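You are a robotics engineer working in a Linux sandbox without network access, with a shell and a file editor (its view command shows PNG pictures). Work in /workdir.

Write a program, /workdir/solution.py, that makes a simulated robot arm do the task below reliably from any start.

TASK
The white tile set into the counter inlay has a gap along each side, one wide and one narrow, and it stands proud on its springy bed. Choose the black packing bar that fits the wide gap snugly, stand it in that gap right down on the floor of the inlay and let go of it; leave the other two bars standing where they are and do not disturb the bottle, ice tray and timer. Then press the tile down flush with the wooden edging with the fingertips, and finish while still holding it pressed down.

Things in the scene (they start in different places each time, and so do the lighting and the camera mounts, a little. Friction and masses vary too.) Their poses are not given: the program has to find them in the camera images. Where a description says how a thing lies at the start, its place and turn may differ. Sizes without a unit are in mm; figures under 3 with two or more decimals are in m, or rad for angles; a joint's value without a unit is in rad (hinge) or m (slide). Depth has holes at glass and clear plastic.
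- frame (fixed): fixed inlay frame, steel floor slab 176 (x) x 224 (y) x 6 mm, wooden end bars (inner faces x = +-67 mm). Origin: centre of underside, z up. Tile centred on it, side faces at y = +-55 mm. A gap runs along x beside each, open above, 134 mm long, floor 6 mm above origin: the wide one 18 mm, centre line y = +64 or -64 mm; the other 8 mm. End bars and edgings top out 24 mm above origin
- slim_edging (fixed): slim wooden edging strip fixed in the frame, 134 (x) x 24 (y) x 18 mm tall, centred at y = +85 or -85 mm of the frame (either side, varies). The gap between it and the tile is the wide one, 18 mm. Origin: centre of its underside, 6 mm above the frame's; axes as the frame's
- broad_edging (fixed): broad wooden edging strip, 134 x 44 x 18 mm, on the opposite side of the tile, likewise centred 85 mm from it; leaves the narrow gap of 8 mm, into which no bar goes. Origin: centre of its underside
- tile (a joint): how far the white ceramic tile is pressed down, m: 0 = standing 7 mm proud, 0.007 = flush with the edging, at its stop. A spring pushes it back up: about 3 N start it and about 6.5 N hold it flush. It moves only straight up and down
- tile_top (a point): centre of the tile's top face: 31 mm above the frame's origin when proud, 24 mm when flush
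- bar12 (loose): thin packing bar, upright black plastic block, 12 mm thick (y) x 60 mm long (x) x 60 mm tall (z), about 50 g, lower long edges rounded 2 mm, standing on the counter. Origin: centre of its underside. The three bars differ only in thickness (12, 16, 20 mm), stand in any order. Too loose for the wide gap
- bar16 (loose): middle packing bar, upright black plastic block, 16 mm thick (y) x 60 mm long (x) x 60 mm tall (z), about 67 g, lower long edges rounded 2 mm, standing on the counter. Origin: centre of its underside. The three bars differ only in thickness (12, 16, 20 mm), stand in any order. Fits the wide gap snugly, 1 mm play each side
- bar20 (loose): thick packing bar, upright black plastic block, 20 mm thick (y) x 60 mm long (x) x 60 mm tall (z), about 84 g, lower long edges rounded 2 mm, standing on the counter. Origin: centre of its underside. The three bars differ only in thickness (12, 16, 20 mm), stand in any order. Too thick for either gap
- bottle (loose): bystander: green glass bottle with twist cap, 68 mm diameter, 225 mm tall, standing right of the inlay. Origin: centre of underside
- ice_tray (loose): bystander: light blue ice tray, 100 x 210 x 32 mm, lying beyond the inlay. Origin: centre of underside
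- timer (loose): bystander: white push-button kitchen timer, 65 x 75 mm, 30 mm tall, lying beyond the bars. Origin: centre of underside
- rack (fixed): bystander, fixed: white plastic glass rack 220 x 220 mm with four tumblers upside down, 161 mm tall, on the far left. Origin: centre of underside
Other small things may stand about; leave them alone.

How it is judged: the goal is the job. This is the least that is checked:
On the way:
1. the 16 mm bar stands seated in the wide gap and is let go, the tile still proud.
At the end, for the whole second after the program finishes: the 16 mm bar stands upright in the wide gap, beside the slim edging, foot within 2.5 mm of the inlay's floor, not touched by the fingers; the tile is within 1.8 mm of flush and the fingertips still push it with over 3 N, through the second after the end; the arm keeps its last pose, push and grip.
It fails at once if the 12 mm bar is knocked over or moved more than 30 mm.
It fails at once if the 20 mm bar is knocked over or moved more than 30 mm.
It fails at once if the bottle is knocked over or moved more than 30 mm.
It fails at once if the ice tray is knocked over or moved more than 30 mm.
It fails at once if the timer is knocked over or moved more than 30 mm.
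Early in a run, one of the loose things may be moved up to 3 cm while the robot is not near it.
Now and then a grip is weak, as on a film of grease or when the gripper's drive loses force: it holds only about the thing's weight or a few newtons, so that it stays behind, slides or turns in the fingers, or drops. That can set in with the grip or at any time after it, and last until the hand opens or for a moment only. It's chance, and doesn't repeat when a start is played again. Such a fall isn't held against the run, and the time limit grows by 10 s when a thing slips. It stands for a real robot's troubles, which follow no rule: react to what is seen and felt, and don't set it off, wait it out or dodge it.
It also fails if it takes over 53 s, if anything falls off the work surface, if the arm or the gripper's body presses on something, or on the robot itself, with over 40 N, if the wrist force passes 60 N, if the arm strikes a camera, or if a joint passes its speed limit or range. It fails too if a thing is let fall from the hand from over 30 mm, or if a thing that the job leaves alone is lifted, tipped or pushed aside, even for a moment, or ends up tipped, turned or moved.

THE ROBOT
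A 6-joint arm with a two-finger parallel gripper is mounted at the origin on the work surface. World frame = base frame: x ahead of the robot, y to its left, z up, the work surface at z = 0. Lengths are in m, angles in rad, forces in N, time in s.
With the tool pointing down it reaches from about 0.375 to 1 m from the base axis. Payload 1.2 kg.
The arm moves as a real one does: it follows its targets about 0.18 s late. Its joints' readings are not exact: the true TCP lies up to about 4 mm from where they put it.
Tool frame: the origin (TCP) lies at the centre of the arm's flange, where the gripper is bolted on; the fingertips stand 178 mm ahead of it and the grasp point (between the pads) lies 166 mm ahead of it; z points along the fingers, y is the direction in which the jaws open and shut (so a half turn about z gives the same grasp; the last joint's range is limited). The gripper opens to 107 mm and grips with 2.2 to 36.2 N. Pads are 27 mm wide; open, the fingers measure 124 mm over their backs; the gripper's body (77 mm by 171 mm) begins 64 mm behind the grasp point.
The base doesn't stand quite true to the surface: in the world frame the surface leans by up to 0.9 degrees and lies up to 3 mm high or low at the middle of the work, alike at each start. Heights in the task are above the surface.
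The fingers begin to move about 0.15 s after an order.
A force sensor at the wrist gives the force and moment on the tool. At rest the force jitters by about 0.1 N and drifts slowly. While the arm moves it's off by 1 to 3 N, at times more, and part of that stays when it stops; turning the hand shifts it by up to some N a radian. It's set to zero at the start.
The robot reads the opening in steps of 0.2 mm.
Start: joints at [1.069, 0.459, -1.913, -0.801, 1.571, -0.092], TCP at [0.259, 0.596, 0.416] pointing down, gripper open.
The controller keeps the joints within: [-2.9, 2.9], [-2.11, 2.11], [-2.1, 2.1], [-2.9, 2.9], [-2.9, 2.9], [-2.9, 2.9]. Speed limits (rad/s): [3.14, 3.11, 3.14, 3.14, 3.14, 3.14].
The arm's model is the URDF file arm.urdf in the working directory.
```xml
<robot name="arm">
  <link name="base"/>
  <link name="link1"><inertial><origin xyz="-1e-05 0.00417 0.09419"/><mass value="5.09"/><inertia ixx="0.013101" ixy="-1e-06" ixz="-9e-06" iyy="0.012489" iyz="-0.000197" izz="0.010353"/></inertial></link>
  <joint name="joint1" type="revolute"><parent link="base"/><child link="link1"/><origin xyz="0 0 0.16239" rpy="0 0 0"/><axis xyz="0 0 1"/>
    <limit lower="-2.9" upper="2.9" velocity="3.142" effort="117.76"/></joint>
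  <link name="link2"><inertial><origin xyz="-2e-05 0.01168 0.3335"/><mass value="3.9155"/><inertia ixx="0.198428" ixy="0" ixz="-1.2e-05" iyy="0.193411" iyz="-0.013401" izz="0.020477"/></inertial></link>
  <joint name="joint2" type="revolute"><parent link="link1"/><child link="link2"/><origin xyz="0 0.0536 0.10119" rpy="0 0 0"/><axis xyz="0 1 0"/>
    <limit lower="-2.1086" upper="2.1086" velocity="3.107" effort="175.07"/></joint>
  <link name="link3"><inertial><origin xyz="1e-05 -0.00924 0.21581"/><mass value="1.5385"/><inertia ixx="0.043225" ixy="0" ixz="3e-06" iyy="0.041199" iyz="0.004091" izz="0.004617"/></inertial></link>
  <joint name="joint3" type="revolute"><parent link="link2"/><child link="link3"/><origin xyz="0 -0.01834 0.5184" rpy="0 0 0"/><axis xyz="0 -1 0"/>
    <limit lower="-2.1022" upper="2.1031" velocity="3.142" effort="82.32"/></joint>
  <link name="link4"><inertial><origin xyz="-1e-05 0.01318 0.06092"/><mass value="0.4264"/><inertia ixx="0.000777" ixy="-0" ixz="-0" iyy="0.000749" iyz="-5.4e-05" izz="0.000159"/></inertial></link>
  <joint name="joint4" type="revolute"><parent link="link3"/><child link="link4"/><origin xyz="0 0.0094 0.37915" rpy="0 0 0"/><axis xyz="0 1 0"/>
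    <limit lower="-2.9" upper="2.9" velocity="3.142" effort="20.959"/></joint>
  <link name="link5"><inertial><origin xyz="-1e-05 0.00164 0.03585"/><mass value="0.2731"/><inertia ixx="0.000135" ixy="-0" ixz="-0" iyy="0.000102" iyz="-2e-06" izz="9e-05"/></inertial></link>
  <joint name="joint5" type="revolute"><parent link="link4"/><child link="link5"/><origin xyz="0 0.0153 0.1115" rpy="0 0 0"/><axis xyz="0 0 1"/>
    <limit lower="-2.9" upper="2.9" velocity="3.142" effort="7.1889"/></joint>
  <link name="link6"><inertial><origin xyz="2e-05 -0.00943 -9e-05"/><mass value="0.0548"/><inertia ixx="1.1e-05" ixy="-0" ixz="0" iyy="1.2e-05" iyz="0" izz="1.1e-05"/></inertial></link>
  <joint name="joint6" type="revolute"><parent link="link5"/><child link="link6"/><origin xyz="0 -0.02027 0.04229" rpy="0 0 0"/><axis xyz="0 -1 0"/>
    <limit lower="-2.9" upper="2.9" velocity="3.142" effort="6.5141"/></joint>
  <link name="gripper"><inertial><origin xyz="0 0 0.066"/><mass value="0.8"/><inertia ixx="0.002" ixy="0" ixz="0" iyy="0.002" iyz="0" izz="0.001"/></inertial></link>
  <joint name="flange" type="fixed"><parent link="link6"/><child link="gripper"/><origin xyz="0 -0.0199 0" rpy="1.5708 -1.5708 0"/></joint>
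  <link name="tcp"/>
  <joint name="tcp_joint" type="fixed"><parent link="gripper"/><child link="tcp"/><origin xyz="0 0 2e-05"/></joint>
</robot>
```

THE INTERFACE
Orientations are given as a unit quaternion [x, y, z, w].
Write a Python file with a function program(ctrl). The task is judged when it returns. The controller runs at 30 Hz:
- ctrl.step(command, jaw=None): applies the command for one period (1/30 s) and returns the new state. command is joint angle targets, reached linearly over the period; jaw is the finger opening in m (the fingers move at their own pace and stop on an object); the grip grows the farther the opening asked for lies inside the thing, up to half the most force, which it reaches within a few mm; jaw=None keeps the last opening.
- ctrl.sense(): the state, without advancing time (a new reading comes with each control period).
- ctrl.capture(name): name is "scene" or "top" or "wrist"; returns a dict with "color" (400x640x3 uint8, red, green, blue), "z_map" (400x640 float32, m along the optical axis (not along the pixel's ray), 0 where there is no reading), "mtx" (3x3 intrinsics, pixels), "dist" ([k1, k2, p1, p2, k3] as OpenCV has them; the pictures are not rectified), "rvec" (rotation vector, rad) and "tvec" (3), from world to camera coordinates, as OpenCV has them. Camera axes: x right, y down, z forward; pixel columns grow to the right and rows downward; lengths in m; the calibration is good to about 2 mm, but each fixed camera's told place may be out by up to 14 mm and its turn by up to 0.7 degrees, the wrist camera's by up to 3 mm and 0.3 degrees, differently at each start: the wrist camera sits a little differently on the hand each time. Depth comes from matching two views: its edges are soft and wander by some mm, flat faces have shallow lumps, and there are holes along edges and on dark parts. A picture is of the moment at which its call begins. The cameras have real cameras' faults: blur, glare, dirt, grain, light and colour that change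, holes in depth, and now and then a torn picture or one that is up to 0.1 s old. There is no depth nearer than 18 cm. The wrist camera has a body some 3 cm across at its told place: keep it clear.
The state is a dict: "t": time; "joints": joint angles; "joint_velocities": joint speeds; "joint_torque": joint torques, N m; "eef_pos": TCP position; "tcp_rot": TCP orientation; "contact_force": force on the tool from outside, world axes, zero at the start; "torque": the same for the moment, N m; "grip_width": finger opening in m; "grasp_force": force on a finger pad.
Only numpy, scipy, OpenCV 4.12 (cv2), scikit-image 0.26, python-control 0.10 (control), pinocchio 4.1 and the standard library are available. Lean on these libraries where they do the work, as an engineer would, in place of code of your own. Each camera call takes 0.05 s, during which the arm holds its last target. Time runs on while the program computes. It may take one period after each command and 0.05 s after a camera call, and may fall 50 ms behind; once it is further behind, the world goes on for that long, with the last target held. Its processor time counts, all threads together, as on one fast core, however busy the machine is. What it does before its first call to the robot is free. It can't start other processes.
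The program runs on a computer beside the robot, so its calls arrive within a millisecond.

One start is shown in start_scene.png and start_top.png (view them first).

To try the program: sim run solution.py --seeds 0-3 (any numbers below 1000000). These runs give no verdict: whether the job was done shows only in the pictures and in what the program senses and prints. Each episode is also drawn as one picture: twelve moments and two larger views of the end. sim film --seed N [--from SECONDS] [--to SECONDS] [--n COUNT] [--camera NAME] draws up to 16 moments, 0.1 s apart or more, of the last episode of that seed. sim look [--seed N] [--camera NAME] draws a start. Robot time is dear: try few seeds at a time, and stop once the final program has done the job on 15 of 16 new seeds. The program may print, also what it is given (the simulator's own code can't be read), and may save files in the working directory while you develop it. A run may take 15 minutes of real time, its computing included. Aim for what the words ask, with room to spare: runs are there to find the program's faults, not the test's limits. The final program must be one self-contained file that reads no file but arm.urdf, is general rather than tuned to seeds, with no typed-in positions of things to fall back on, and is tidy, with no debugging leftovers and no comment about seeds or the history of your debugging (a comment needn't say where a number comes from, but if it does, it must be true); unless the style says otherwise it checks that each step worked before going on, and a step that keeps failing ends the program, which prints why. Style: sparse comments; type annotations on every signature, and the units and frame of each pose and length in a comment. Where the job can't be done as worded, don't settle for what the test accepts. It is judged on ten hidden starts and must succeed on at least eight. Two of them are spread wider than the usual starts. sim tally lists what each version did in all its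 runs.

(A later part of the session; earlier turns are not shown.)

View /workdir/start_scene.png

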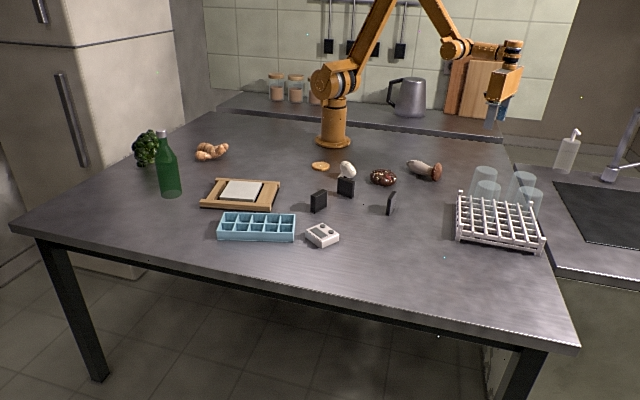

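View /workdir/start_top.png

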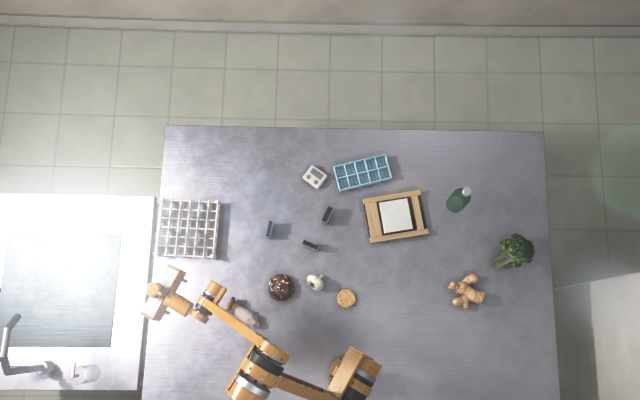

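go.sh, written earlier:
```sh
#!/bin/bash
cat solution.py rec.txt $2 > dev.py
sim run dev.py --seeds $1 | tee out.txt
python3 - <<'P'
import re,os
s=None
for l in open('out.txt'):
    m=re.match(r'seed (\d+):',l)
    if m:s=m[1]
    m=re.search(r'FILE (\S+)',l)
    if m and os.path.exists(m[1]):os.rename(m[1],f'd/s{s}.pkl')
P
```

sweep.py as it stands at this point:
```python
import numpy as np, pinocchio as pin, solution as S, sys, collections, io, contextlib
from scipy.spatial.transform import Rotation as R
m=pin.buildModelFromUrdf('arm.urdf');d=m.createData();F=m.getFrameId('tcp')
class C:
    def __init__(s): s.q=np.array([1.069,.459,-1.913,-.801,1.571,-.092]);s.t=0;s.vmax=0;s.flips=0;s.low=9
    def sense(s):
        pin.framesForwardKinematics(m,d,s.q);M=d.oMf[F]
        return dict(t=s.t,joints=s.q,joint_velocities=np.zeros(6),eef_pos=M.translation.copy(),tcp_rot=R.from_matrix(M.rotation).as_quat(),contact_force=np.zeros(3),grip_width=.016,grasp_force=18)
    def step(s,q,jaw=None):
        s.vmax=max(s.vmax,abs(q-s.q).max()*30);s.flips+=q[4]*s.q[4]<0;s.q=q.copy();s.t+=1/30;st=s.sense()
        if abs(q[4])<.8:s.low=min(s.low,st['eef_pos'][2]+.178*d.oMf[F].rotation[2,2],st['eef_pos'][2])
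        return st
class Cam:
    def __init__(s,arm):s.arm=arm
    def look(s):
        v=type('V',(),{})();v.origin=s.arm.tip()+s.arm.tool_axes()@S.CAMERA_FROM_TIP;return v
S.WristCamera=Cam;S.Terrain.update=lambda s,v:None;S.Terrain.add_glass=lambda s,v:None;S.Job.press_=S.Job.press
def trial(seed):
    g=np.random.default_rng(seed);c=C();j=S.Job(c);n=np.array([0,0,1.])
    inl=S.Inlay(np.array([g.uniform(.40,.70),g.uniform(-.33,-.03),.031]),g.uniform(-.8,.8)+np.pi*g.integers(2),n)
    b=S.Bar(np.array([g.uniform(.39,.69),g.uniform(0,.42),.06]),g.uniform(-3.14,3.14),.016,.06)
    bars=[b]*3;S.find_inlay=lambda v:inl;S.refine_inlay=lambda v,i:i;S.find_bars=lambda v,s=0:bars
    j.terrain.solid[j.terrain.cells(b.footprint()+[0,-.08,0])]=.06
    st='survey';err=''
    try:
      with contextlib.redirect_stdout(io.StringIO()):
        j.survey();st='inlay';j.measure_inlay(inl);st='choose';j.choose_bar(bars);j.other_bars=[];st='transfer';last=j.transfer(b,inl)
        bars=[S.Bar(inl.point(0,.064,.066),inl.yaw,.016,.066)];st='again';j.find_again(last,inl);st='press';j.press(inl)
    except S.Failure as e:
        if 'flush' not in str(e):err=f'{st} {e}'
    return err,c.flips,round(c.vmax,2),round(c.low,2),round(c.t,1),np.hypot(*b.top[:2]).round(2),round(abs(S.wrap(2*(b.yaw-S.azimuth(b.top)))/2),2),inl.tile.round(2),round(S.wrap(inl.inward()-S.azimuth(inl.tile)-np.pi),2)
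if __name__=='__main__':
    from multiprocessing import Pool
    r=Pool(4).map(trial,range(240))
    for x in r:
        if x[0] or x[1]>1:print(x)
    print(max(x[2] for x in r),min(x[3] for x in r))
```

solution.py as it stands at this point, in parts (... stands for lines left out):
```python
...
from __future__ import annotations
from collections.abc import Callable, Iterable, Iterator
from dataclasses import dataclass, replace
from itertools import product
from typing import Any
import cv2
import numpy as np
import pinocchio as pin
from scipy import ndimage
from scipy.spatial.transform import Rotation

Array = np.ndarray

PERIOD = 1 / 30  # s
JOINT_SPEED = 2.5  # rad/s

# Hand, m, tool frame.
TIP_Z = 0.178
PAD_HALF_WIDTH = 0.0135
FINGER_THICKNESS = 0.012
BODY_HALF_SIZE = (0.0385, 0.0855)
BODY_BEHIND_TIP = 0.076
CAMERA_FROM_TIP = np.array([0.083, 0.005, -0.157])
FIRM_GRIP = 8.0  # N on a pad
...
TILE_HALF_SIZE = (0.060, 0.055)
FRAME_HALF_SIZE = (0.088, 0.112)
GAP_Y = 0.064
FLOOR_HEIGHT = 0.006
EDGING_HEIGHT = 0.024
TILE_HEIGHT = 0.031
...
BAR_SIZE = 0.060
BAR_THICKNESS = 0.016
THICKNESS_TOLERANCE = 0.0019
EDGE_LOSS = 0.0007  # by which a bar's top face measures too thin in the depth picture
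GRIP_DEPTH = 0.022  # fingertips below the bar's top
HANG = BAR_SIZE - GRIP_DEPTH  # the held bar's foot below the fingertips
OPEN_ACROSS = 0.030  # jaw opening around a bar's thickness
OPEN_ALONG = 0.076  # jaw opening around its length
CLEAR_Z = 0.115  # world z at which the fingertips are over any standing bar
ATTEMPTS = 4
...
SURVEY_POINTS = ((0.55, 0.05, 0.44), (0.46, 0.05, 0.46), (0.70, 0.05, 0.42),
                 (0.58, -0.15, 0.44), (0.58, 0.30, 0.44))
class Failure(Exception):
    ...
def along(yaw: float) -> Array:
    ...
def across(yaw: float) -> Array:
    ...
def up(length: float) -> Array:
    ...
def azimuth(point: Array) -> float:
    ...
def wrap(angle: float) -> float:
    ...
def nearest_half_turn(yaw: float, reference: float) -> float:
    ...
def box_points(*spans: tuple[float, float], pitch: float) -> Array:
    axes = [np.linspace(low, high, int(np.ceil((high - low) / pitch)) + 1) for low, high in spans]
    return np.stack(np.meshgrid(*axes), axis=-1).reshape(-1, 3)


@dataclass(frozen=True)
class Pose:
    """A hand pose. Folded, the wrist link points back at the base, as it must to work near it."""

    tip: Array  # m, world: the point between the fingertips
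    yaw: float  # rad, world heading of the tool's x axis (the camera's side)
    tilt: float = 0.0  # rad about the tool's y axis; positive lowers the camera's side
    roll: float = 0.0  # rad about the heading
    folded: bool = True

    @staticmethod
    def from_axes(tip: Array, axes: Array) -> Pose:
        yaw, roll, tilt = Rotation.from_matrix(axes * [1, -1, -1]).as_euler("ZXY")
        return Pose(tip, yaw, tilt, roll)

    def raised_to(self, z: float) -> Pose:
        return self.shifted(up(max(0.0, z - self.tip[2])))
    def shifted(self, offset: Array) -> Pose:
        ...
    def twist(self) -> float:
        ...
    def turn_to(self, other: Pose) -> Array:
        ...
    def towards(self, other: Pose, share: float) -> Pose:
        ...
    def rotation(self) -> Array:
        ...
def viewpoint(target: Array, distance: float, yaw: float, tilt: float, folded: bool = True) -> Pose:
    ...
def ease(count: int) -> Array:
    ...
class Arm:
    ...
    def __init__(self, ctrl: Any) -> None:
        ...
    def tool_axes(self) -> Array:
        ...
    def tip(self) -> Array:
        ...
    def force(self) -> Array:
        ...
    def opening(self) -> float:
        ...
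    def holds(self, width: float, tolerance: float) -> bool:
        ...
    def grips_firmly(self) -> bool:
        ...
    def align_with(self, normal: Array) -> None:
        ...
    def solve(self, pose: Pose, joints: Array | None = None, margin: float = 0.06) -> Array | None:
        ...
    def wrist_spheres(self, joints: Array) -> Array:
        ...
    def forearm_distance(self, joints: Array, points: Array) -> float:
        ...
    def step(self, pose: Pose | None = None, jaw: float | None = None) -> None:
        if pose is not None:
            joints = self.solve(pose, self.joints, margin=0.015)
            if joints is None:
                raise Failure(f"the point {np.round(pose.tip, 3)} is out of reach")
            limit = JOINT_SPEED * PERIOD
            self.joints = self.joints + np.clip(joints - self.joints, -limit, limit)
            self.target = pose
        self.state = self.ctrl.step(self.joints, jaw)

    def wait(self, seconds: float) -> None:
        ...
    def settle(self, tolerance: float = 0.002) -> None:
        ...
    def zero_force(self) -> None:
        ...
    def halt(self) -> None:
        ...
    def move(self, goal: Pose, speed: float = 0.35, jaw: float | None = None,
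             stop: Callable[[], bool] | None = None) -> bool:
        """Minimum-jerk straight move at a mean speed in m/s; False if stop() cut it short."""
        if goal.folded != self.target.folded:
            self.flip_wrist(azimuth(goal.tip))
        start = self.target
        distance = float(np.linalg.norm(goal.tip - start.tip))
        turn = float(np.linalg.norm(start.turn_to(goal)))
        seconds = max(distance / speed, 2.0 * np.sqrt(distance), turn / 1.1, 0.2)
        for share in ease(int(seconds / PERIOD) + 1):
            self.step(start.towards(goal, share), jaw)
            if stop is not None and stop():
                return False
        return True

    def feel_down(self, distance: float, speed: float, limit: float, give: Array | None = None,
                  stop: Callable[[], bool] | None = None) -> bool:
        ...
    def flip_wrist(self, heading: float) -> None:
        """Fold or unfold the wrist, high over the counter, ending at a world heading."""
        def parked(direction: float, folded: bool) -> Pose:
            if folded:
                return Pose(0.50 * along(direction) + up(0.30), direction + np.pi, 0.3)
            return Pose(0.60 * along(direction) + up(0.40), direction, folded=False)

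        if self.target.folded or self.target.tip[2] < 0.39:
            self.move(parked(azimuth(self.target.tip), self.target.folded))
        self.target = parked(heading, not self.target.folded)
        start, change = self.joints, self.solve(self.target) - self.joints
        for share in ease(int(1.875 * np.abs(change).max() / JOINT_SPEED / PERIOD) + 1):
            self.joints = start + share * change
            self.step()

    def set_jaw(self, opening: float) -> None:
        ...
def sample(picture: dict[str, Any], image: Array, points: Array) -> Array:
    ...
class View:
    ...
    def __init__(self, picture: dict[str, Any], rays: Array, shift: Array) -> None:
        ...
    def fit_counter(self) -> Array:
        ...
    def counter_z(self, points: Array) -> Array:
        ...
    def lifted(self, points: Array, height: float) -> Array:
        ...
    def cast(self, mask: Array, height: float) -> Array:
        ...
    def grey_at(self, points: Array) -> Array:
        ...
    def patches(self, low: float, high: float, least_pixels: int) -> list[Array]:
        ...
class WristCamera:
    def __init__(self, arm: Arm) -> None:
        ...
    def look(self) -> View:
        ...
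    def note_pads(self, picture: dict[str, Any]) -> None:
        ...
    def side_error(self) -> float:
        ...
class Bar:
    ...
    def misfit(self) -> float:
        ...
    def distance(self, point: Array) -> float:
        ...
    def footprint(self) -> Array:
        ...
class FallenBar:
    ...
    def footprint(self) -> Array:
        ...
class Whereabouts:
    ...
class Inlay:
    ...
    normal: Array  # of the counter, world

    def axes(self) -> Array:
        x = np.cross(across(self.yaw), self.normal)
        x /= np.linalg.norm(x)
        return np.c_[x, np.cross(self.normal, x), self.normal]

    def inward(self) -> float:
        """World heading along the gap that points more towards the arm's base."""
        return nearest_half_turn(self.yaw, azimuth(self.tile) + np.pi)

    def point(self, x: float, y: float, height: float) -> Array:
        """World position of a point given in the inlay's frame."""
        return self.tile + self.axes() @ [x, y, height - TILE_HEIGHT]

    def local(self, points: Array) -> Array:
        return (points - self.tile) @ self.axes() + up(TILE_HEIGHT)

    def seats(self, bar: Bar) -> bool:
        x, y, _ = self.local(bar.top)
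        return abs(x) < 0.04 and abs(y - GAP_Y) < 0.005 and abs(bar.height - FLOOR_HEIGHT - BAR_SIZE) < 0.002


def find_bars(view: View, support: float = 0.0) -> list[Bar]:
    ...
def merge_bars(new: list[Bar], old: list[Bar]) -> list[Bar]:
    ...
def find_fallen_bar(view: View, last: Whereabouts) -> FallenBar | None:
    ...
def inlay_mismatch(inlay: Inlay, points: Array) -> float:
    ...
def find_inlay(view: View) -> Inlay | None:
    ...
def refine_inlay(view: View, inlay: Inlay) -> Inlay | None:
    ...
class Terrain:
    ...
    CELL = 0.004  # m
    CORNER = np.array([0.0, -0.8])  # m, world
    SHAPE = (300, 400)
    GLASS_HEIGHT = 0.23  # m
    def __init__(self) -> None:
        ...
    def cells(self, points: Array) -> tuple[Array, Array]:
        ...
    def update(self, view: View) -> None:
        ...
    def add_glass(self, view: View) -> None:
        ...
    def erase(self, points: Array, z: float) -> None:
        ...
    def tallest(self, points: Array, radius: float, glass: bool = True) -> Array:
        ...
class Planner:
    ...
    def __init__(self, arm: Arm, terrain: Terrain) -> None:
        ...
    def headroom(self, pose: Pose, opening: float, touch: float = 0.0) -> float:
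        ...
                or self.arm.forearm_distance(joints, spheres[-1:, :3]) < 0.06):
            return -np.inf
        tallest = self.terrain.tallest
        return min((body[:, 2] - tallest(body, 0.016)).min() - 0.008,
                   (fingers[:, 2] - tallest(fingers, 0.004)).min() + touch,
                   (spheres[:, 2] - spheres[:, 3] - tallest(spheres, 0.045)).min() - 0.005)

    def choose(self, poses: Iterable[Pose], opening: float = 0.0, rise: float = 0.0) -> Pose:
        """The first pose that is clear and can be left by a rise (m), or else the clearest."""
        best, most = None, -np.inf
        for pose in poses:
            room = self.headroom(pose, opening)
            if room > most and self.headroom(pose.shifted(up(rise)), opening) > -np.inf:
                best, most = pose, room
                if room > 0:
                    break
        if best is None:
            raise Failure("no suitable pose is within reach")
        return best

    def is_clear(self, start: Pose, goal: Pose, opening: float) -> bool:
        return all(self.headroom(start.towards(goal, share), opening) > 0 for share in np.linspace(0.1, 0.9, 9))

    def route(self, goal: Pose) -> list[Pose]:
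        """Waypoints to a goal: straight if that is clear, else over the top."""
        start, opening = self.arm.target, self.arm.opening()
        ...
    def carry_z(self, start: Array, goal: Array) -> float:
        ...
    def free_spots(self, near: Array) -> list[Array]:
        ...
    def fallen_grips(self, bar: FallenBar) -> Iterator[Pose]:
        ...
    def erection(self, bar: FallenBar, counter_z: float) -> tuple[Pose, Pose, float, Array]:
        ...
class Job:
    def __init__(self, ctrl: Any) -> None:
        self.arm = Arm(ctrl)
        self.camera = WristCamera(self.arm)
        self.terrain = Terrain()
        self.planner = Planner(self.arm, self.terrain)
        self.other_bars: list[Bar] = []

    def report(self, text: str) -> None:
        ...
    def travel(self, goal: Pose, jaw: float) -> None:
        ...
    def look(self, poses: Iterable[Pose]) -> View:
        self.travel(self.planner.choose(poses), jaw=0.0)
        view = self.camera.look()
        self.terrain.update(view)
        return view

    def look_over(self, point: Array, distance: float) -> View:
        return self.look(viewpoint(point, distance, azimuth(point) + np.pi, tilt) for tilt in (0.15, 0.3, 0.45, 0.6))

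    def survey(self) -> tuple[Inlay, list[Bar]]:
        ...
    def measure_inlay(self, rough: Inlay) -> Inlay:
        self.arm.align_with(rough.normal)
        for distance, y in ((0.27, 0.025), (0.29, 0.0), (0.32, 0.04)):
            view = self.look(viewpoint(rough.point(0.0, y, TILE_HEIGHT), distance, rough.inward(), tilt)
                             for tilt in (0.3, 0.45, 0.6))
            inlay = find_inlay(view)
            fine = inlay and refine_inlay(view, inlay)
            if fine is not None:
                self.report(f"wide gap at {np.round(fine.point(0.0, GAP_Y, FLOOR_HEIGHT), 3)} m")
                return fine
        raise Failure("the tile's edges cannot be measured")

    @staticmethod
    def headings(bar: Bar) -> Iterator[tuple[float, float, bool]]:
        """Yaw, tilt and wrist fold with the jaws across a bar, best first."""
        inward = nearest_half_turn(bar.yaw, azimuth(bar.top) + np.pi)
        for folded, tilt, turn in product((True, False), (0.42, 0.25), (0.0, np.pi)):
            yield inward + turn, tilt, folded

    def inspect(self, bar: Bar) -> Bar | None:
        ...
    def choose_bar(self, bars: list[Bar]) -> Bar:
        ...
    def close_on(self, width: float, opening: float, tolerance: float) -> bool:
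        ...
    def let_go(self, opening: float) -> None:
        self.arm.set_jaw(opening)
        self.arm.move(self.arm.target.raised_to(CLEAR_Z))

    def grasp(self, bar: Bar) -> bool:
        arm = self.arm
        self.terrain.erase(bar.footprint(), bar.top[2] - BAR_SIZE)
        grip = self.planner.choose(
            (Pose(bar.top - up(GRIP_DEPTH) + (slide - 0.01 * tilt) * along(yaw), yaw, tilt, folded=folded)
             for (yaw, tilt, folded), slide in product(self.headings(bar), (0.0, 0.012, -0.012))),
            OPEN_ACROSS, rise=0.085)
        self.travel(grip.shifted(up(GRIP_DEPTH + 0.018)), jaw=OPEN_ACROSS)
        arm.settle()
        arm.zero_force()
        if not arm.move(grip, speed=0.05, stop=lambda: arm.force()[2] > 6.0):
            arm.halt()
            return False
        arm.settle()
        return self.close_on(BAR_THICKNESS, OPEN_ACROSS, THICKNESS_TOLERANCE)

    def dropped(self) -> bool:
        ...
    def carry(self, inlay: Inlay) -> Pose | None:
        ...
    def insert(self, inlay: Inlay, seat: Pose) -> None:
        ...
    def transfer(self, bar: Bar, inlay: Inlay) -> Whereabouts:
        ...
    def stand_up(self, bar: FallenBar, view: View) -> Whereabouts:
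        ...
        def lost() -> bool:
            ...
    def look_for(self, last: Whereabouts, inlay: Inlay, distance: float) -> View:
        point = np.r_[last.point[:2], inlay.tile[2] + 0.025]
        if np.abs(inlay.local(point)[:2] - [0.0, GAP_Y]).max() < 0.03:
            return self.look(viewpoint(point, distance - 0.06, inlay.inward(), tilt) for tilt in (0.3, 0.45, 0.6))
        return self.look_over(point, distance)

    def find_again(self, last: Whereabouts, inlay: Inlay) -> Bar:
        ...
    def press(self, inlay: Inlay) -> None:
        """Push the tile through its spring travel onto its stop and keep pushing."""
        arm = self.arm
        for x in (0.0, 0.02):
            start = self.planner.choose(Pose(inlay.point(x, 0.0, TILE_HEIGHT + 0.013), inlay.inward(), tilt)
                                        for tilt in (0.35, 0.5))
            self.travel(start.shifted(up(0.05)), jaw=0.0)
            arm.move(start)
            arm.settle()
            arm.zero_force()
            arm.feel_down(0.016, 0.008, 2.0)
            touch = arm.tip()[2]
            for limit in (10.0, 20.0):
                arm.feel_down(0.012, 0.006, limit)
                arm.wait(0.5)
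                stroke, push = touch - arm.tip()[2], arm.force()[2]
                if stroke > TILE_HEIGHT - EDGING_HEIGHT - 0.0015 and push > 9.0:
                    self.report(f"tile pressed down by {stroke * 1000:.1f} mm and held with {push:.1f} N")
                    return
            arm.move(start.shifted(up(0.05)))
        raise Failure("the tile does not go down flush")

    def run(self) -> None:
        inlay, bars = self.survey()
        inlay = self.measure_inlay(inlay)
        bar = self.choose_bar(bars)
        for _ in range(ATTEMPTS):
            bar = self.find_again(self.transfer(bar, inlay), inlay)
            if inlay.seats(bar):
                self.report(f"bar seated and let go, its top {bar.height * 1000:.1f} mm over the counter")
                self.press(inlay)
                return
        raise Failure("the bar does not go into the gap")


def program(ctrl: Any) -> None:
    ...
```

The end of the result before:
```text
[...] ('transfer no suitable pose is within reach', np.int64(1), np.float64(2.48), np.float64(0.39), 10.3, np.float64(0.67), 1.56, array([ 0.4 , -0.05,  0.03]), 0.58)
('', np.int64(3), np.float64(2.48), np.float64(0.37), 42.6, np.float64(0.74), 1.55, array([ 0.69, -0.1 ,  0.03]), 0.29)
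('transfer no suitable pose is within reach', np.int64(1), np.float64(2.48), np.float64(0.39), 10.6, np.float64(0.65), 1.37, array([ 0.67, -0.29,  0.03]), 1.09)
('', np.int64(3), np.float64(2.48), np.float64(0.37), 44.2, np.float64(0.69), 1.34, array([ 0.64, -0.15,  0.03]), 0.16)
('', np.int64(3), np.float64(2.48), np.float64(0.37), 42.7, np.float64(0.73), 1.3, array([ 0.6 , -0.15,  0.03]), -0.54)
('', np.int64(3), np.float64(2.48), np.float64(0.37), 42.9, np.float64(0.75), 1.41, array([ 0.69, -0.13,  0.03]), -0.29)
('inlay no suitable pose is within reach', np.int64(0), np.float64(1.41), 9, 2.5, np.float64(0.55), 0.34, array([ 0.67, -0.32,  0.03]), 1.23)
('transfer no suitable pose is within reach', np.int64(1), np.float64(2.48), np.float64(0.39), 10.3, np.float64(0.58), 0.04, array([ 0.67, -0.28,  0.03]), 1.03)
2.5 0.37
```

```bash
cd /workdir; cat > ed.py <<'E'
s=open('solution.py').read()
def rep(a,b):
    global s
    assert s.count(a)==1,a
    s=s.replace(a,b)
rep("CLEAR_Z =","TILTS = (0.42, 0.25, 0.1)  # rad; a tilted hand keeps the folded wrist over the bottle\nCLEAR_Z =")
rep('''    def inward(self) -> float:
        """World heading along the gap that points more towards the arm's base."""
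        return nearest_half_turn(self.yaw, azimuth(self.tile) + np.pi)

''','')
rep('''    def seats(self, bar''','''    def hand(self, x: float, y: float, height: float, stance: Pose, tilt: float) -> Pose:
        """Fingertips at a point of the inlay's frame, jaws across the gap, turned like the stance."""
        return Pose(self.point(x, y, height), nearest_half_turn(self.yaw, stance.yaw), tilt, folded=stance.folded)

    def seats(self, bar''')
rep('''    def is_clear(''','''    def seat(self, inlay: Inlay, stances: list[Pose]) -> Pose:
        """A pose in one of the stances that holds the bar on the floor of the gap."""
        return self.choose((inlay.hand(x, GAP_Y, FLOOR_HEIGHT + HANG, stance, stance.tilt)
                            for stance, x in product(stances, (0.0, 0.015, -0.015, 0.025, -0.025))),
                           OPEN_ACROSS, rise=0.08)

    def stances(self, inlay: Inlay) -> list[Pose]:
        """The best way to turn the hand at the gap, followed by the other tilts that fit there."""
        inward = nearest_half_turn(inlay.yaw, azimuth(inlay.tile) + np.pi)
        best = self.seat(inlay, [Pose(inlay.tile, inward + turn, tilt, folded=folded)
                                 for folded, turn, tilt in product((True, False), (0.0, np.pi), TILTS)])
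        others = [replace(best, tilt=tilt) for tilt in TILTS if tilt != best.tilt]
        return [best] + [pose for pose in others
                         if all(self.headroom(pose.shifted(up(rise)), OPEN_ACROSS) > 0 for rise in (0.0, 0.08))]

    def is_clear(''')
rep("        self.other_bars: list[Bar] = []\n","        self.stances: list[Pose] = []\n        self.other_bars: list[Bar] = []\n")
rep('''        return self.look(viewpoint(point, distance, azimuth(point) + np.pi, tilt) for tilt in (0.15, 0.3, 0.45, 0.6))
''','''        return self.look(viewpoint(point, distance, azimuth(point) + np.pi, tilt) for tilt in (0.15, 0.3, 0.45, 0.6, 0.0))

    def look_along_gap(self, point: Array, distance: float) -> View:
        stance = self.stances[0]
        return self.look(viewpoint(point, distance, stance.yaw, tilt, stance.folded) for tilt in (0.3, 0.45, 0.6, 0.15, 0.0))
''')
rep('''        self.arm.align_with(rough.normal)
''','')
rep('''        inlay = self.measure_inlay(inlay)
''','''        self.arm.align_with(inlay.normal)
        self.stances = self.planner.stances(inlay)
        inlay = self.measure_inlay(inlay)
''')
rep('''self.look(viewpoint(rough.point(0.0, y, TILE_HEIGHT), distance, rough.inward(), tilt)
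                             for tilt in (0.3, 0.45, 0.6))''','self.look_along_gap(rough.point(0.0, y, TILE_HEIGHT), distance)')
rep('''    @staticmethod
    def headings(bar: Bar)''','''    def headings(self, bar: Bar)''')
rep('''        for folded, tilt, turn in product((True, False), (0.42, 0.25), (0.0, np.pi)):
            yield inward + turn, tilt, folded''','''        for folded, stance, turn in product((True, False), self.stances, (0.0, np.pi)):
            yield inward + turn, stance.tilt, folded''')
rep('''self.planner.choose(
            (Pose(inlay.point(x, GAP_Y, FLOOR_HEIGHT + HANG), inlay.inward(), grip.tilt)
             for x in (0.0, 0.015, -0.015, 0.025, -0.025)), OPEN_ACROSS, rise=0.08)''','self.planner.seat(inlay, [replace(self.stances[0], tilt=grip.tilt)])')
rep("self.look(viewpoint(point, distance - 0.06, inlay.inward(), tilt) for tilt in (0.3, 0.45, 0.6))","self.look_along_gap(point, distance - 0.06)")
rep('''self.planner.choose(Pose(inlay.point(x, 0.0, TILE_HEIGHT + 0.013), inlay.inward(), tilt)
                                        for tilt in (0.35, 0.5))''','''self.planner.choose((inlay.hand(x, 0.0, TILE_HEIGHT + 0.013, self.stances[0], tilt)
                                         for tilt in (0.35, 0.5, 0.2, 0.0)), rise=0.05, dip=0.016)''')
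rep('''rise: float = 0.0) -> Pose:
        """The first pose that is clear and can be left by a rise (m), or else the clearest."""''','''rise: float = 0.0, dip: float = 0.0) -> Pose:
        """The first pose that is clear, or else the clearest, with reach to rise and dip (m) from it."""''')
rep("if room > most and self.headroom(pose.shifted(up(rise)), opening) > -np.inf:","if room > most and all(self.headroom(pose.shifted(up(z)), opening) > -np.inf for z in (rise, -dip) if z):")
rep('''self.arm.move(self.arm.target.raised_to(CLEAR_Z))''','''self.arm.move(self.arm.target.raised_to(CLEAR_Z))''')
open('solution.py','w').write(s)
E
python3 ed.py; sed -i "s/j.survey();st='inlay';/j.survey();st='inlay';j.stances=j.planner.stances(inl);/; s/,round(S.wrap(inl.inward()-S.azimuth(inl.tile)-np.pi),2)/,[(p.folded,p.tilt) for p in j.stances]/; s/if x\[0\] or x\[1\]>1/if x[0] or x[1] not in (1,3)/" sweep.py; OMP_NUM_THREADS=1 python3 sweep.py
```

```text
('choose the point [0.661 0.237 0.216] is out of reach', np.int64(1), np.float64(2.48), np.float64(0.39), 8.2, np.float64(0.74), 0.73, array([ 0.56, -0.23,  0.03]), [(True, 0.42), (True, 0.25), (True, 0.1)])
('press no suitable pose is within reach', np.int64(1), np.float64(2.48), np.float64(0.39), 19.9, np.float64(0.5), 0.88, array([ 0.48, -0.05,  0.03]), [(True, 0.25), (True, 0.1)])
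('', np.int64(2), np.float64(2.48), np.float64(0.37), 40.7, np.float64(0.56), 0.49, array([ 0.62, -0.32,  0.03]), [(False, 0.42), (False, 0.25), (False, 0.1)])
('choose the point [0.605 0.345 0.205] is out of reach', np.int64(1), np.float64(2.48), np.float64(0.39), 8.4, np.float64(0.73), 0.88, array([ 0.41, -0.3 ,  0.03]), [(True, 0.42), (True, 0.25), (True, 0.1)])
('', np.int64(2), np.float64(2.48), np.float64(0.37), 39.3, np.float64(0.57), 1.44, array([ 0.54, -0.11,  0.03]), [(False, 0.42)])
('', np.int64(2), np.float64(2.48), np.float64(0.37), 42.2, np.float64(0.65), 1.37, array([ 0.67, -0.29,  0.03]), [(False, 0.42), (False, 0.25), (False, 0.1)])
('', np.int64(2), np.float64(2.48), np.float64(0.37), 40.6, np.float64(0.55), 0.34, array([ 0.67, -0.32,  0.03]), [(False, 0.42), (False, 0.25), (False, 0.1)])
('', np.int64(2), np.float64(2.48), np.float64(0.37), 41.2, np.float64(0.58), 0.04, array([ 0.67, -0.28,  0.03]), [(False, 0.42), (False, 0.25), (False, 0.1)])
2.5 0.37
```

```bash
cd /workdir; cat > ed.py <<'E'
s=open('solution.py').read()
def rep(a,b):
    global s
    assert s.count(a)==1,a
    s=s.replace(a,b)
rep('''        self.target = parked(heading, not self.target.folded)
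        start, change = self.joints, self.solve(self.target) - self.joints
        for share in ease(int(1.875 * np.abs(change).max() / JOINT_SPEED / PERIOD) + 1):
            self.joints = start + share * change
            self.step()
''','''        self.swing(parked(heading, not self.target.folded), 0.0)

    def swing(self, goal: Pose, seconds: float, jaw: float | None = None) -> None:
        """Move in joint space, taking at least the given time."""
        joints = self.solve(goal, margin=LIMIT_MARGIN)
        if joints is None:
            raise Failure(f"the point {np.round(goal.tip, 3)} is out of reach")
        start, change = self.joints, joints - self.joints
        for share in ease(int(max(seconds, 1.875 * np.abs(change).max() / JOINT_SPEED) / PERIOD) + 1):
            self.joints = start + share * change
            self.step(jaw=jaw)
        self.target = goal
''')
rep("margin=0.015","margin=LIMIT_MARGIN")
rep("JOINT_SPEED = 2.5  # rad/s\n","JOINT_SPEED = 2.5  # rad/s\nLIMIT_MARGIN = 0.015  # rad kept from the joint limits\n")
rep('''        for share in ease(int(seconds / PERIOD) + 1):
''','''        if any(self.solve(start.towards(goal, share), margin=2 * LIMIT_MARGIN) is None
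               for share in np.linspace(0.0, 1.0, int(distance / 0.03 + turn / 0.2) + 2)[1:-1]):
            self.swing(goal, seconds, jaw)
            return stop is None or not stop()
        for share in ease(int(seconds / PERIOD) + 1):
''')
rep('''"""Minimum-jerk straight move at a mean speed in m/s; False if stop() cut it short."""''','''"""Minimum-jerk move, straight where the joints allow, at a mean speed in m/s; False if stopped."""''')
open('solution.py','w').write(s)
E
python3 ed.py; sed -i "s/    j.terrain.solid.*/    if np.linalg.norm((b.top-inl.tile)[:2])>.24:j.terrain.solid[j.terrain.cells(b.footprint()+[0,-.08,0])]=.06/" sweep.py; OMP_NUM_THREADS=1 python3 sweep.py; ./go.sh 8-13
```

```text
('', np.int64(2), np.float64(2.48), np.float64(0.37), 40.7, np.float64(0.56), 0.49, array([ 0.62, -0.32,  0.03]), [(False, 0.42), (False, 0.25), (False, 0.1)])
('', np.int64(2), np.float64(2.48), np.float64(0.37), 42.2, np.float64(0.65), 1.37, array([ 0.67, -0.29,  0.03]), [(False, 0.42), (False, 0.25), (False, 0.1)])
('', np.int64(2), np.float64(2.48), np.float64(0.37), 40.6, np.float64(0.55), 0.34, array([ 0.67, -0.32,  0.03]), [(False, 0.42), (False, 0.25), (False, 0.1)])
('', np.int64(2), np.float64(2.48), np.float64(0.37), 41.2, np.float64(0.58), 0.04, array([ 0.67, -0.28,  0.03]), [(False, 0.42), (False, 0.25), (False, 0.1)])
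2.5 0.37
seed 8: ran (27.1 s)
  peaks (forces smoothed over 0.04 s; joint_speed as a share of its limit): {'wrist_N': 13.48, 'joint_speed': 0.77}
  printed:
      6.7 s  wide gap at [ 0.568 -0.22   0.011] m
      9.9 s  bar at [0.555 0.27  0.062] m is 15.9 mm thick
     19.0 s  foot down at 6.7 mm, force [-0.9 -0.7  5. ] N
     21.1 s  bar seated and let go, its top 65.8 mm over the counter
     25.8 s  tile pressed down by 7.2 mm and held with 13.4 N
    FILE d/r_14a329.pkl
seed 9: ran (26.9 s)
  peaks (forces smoothed over 0.04 s; joint_speed as a share of its limit): {'wrist_N': 12.88, 'joint_speed': 0.78}
  printed:
      6.8 s  wide gap at [ 0.647 -0.204  0.011] m
      9.8 s  bar at [0.542 0.137 0.063] m is 15.6 mm thick
     18.8 s  foot down at 6.2 mm, force [-0.4 -0.3  6.1] N
     20.9 s  bar seated and let go, its top 65.9 mm over the counter
     25.6 s  tile pressed down by 7.2 mm and held with 12.7 N
    FILE d/r_ccd494.pkl
seed 10: ran (30.83 s)
  peaks (forces smoothed over 0.04 s; joint_speed as a share of its limit): {'wrist_N': 12.82, 'joint_speed': 0.78}
  printed:
      6.9 s  wide gap at [ 0.602 -0.343  0.01 ] m
     10.7 s  bar at [0.57  0.307 0.06 ] m is 16.0 mm thick
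     22.9 s  foot down at 6.1 mm, force [0.2 0.  5.8] N
     25.0 s  bar seated and let go, its top 66.0 mm over the counter
     29.5 s  tile pressed down by 7.3 mm and held with 12.5 N
    FILE d/r_887cae.pkl
seed 11: ran (26.47 s)
  peaks (forces smoothed over 0.04 s; joint_speed as a share of its limit): {'wrist_N': 12.99, 'joint_speed': 0.77}
  printed:
      6.7 s  wide gap at [ 0.582 -0.213  0.01 ] m
      9.8 s  bar at [0.608 0.199 0.062] m is 15.7 mm thick
     18.4 s  foot down at 6.2 mm, force [ 0.7 -0.5  5.1] N
     20.5 s  bar seated and let go, its top 65.7 mm over the counter
     25.2 s  tile pressed down by 7.2 mm and held with 12.9 N
    FILE d/r_5dd09e.pkl
seed 12: ran (27.1 s)
  peaks (forces smoothed over 0.04 s; joint_speed as a share of its limit): {'wrist_N': 13.39, 'joint_speed': 0.78}
  printed:
      6.6 s  wide gap at [ 0.538 -0.228  0.011] m
      9.8 s  bar at [0.542 0.267 0.062] m is 15.3 mm thick
     19.1 s  foot down at 6.5 mm, force [-1.3  0.1  6.6] N
     21.1 s  bar seated and let go, its top 66.2 mm over the counter
     25.8 s  tile pressed down by 7.2 mm and held with 13.5 N
    FILE d/r_700115.pkl
seed 13: ran (25.73 s)
  peaks (forces smoothed over 0.04 s; joint_speed as a share of its limit): {'wrist_N': 12.81, 'joint_speed': 0.78}
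  printed:
      6.9 s  wide gap at [0.681 0.018 0.01 ] m
      9.9 s  bar at [0.623 0.127 0.064] m is 15.9 mm thick
     17.4 s  foot down at 6.2 mm, force [-0.3  0.3  5.2] N
     19.6 s  bar seated and let go, its top 65.9 mm over the counter
     24.4 s  tile pressed down by 7.2 mm and held with 12.5 N
    FILE d/r_bae12b.pkl
seed 8 drawn, picture: /workdir/pics/film_23_8.png
seed 9 drawn, picture: /workdir/pics/film_23_9.png
seed 10 drawn, picture: /workdir/pics/film_23_10.png
seed 11 drawn, picture: /workdir/pics/film_23_11.png
seed 12 drawn, picture: /workdir/pics/film_23_12.png
seed 13 drawn, picture: /workdir/pics/film_23_13.png
6 run
```

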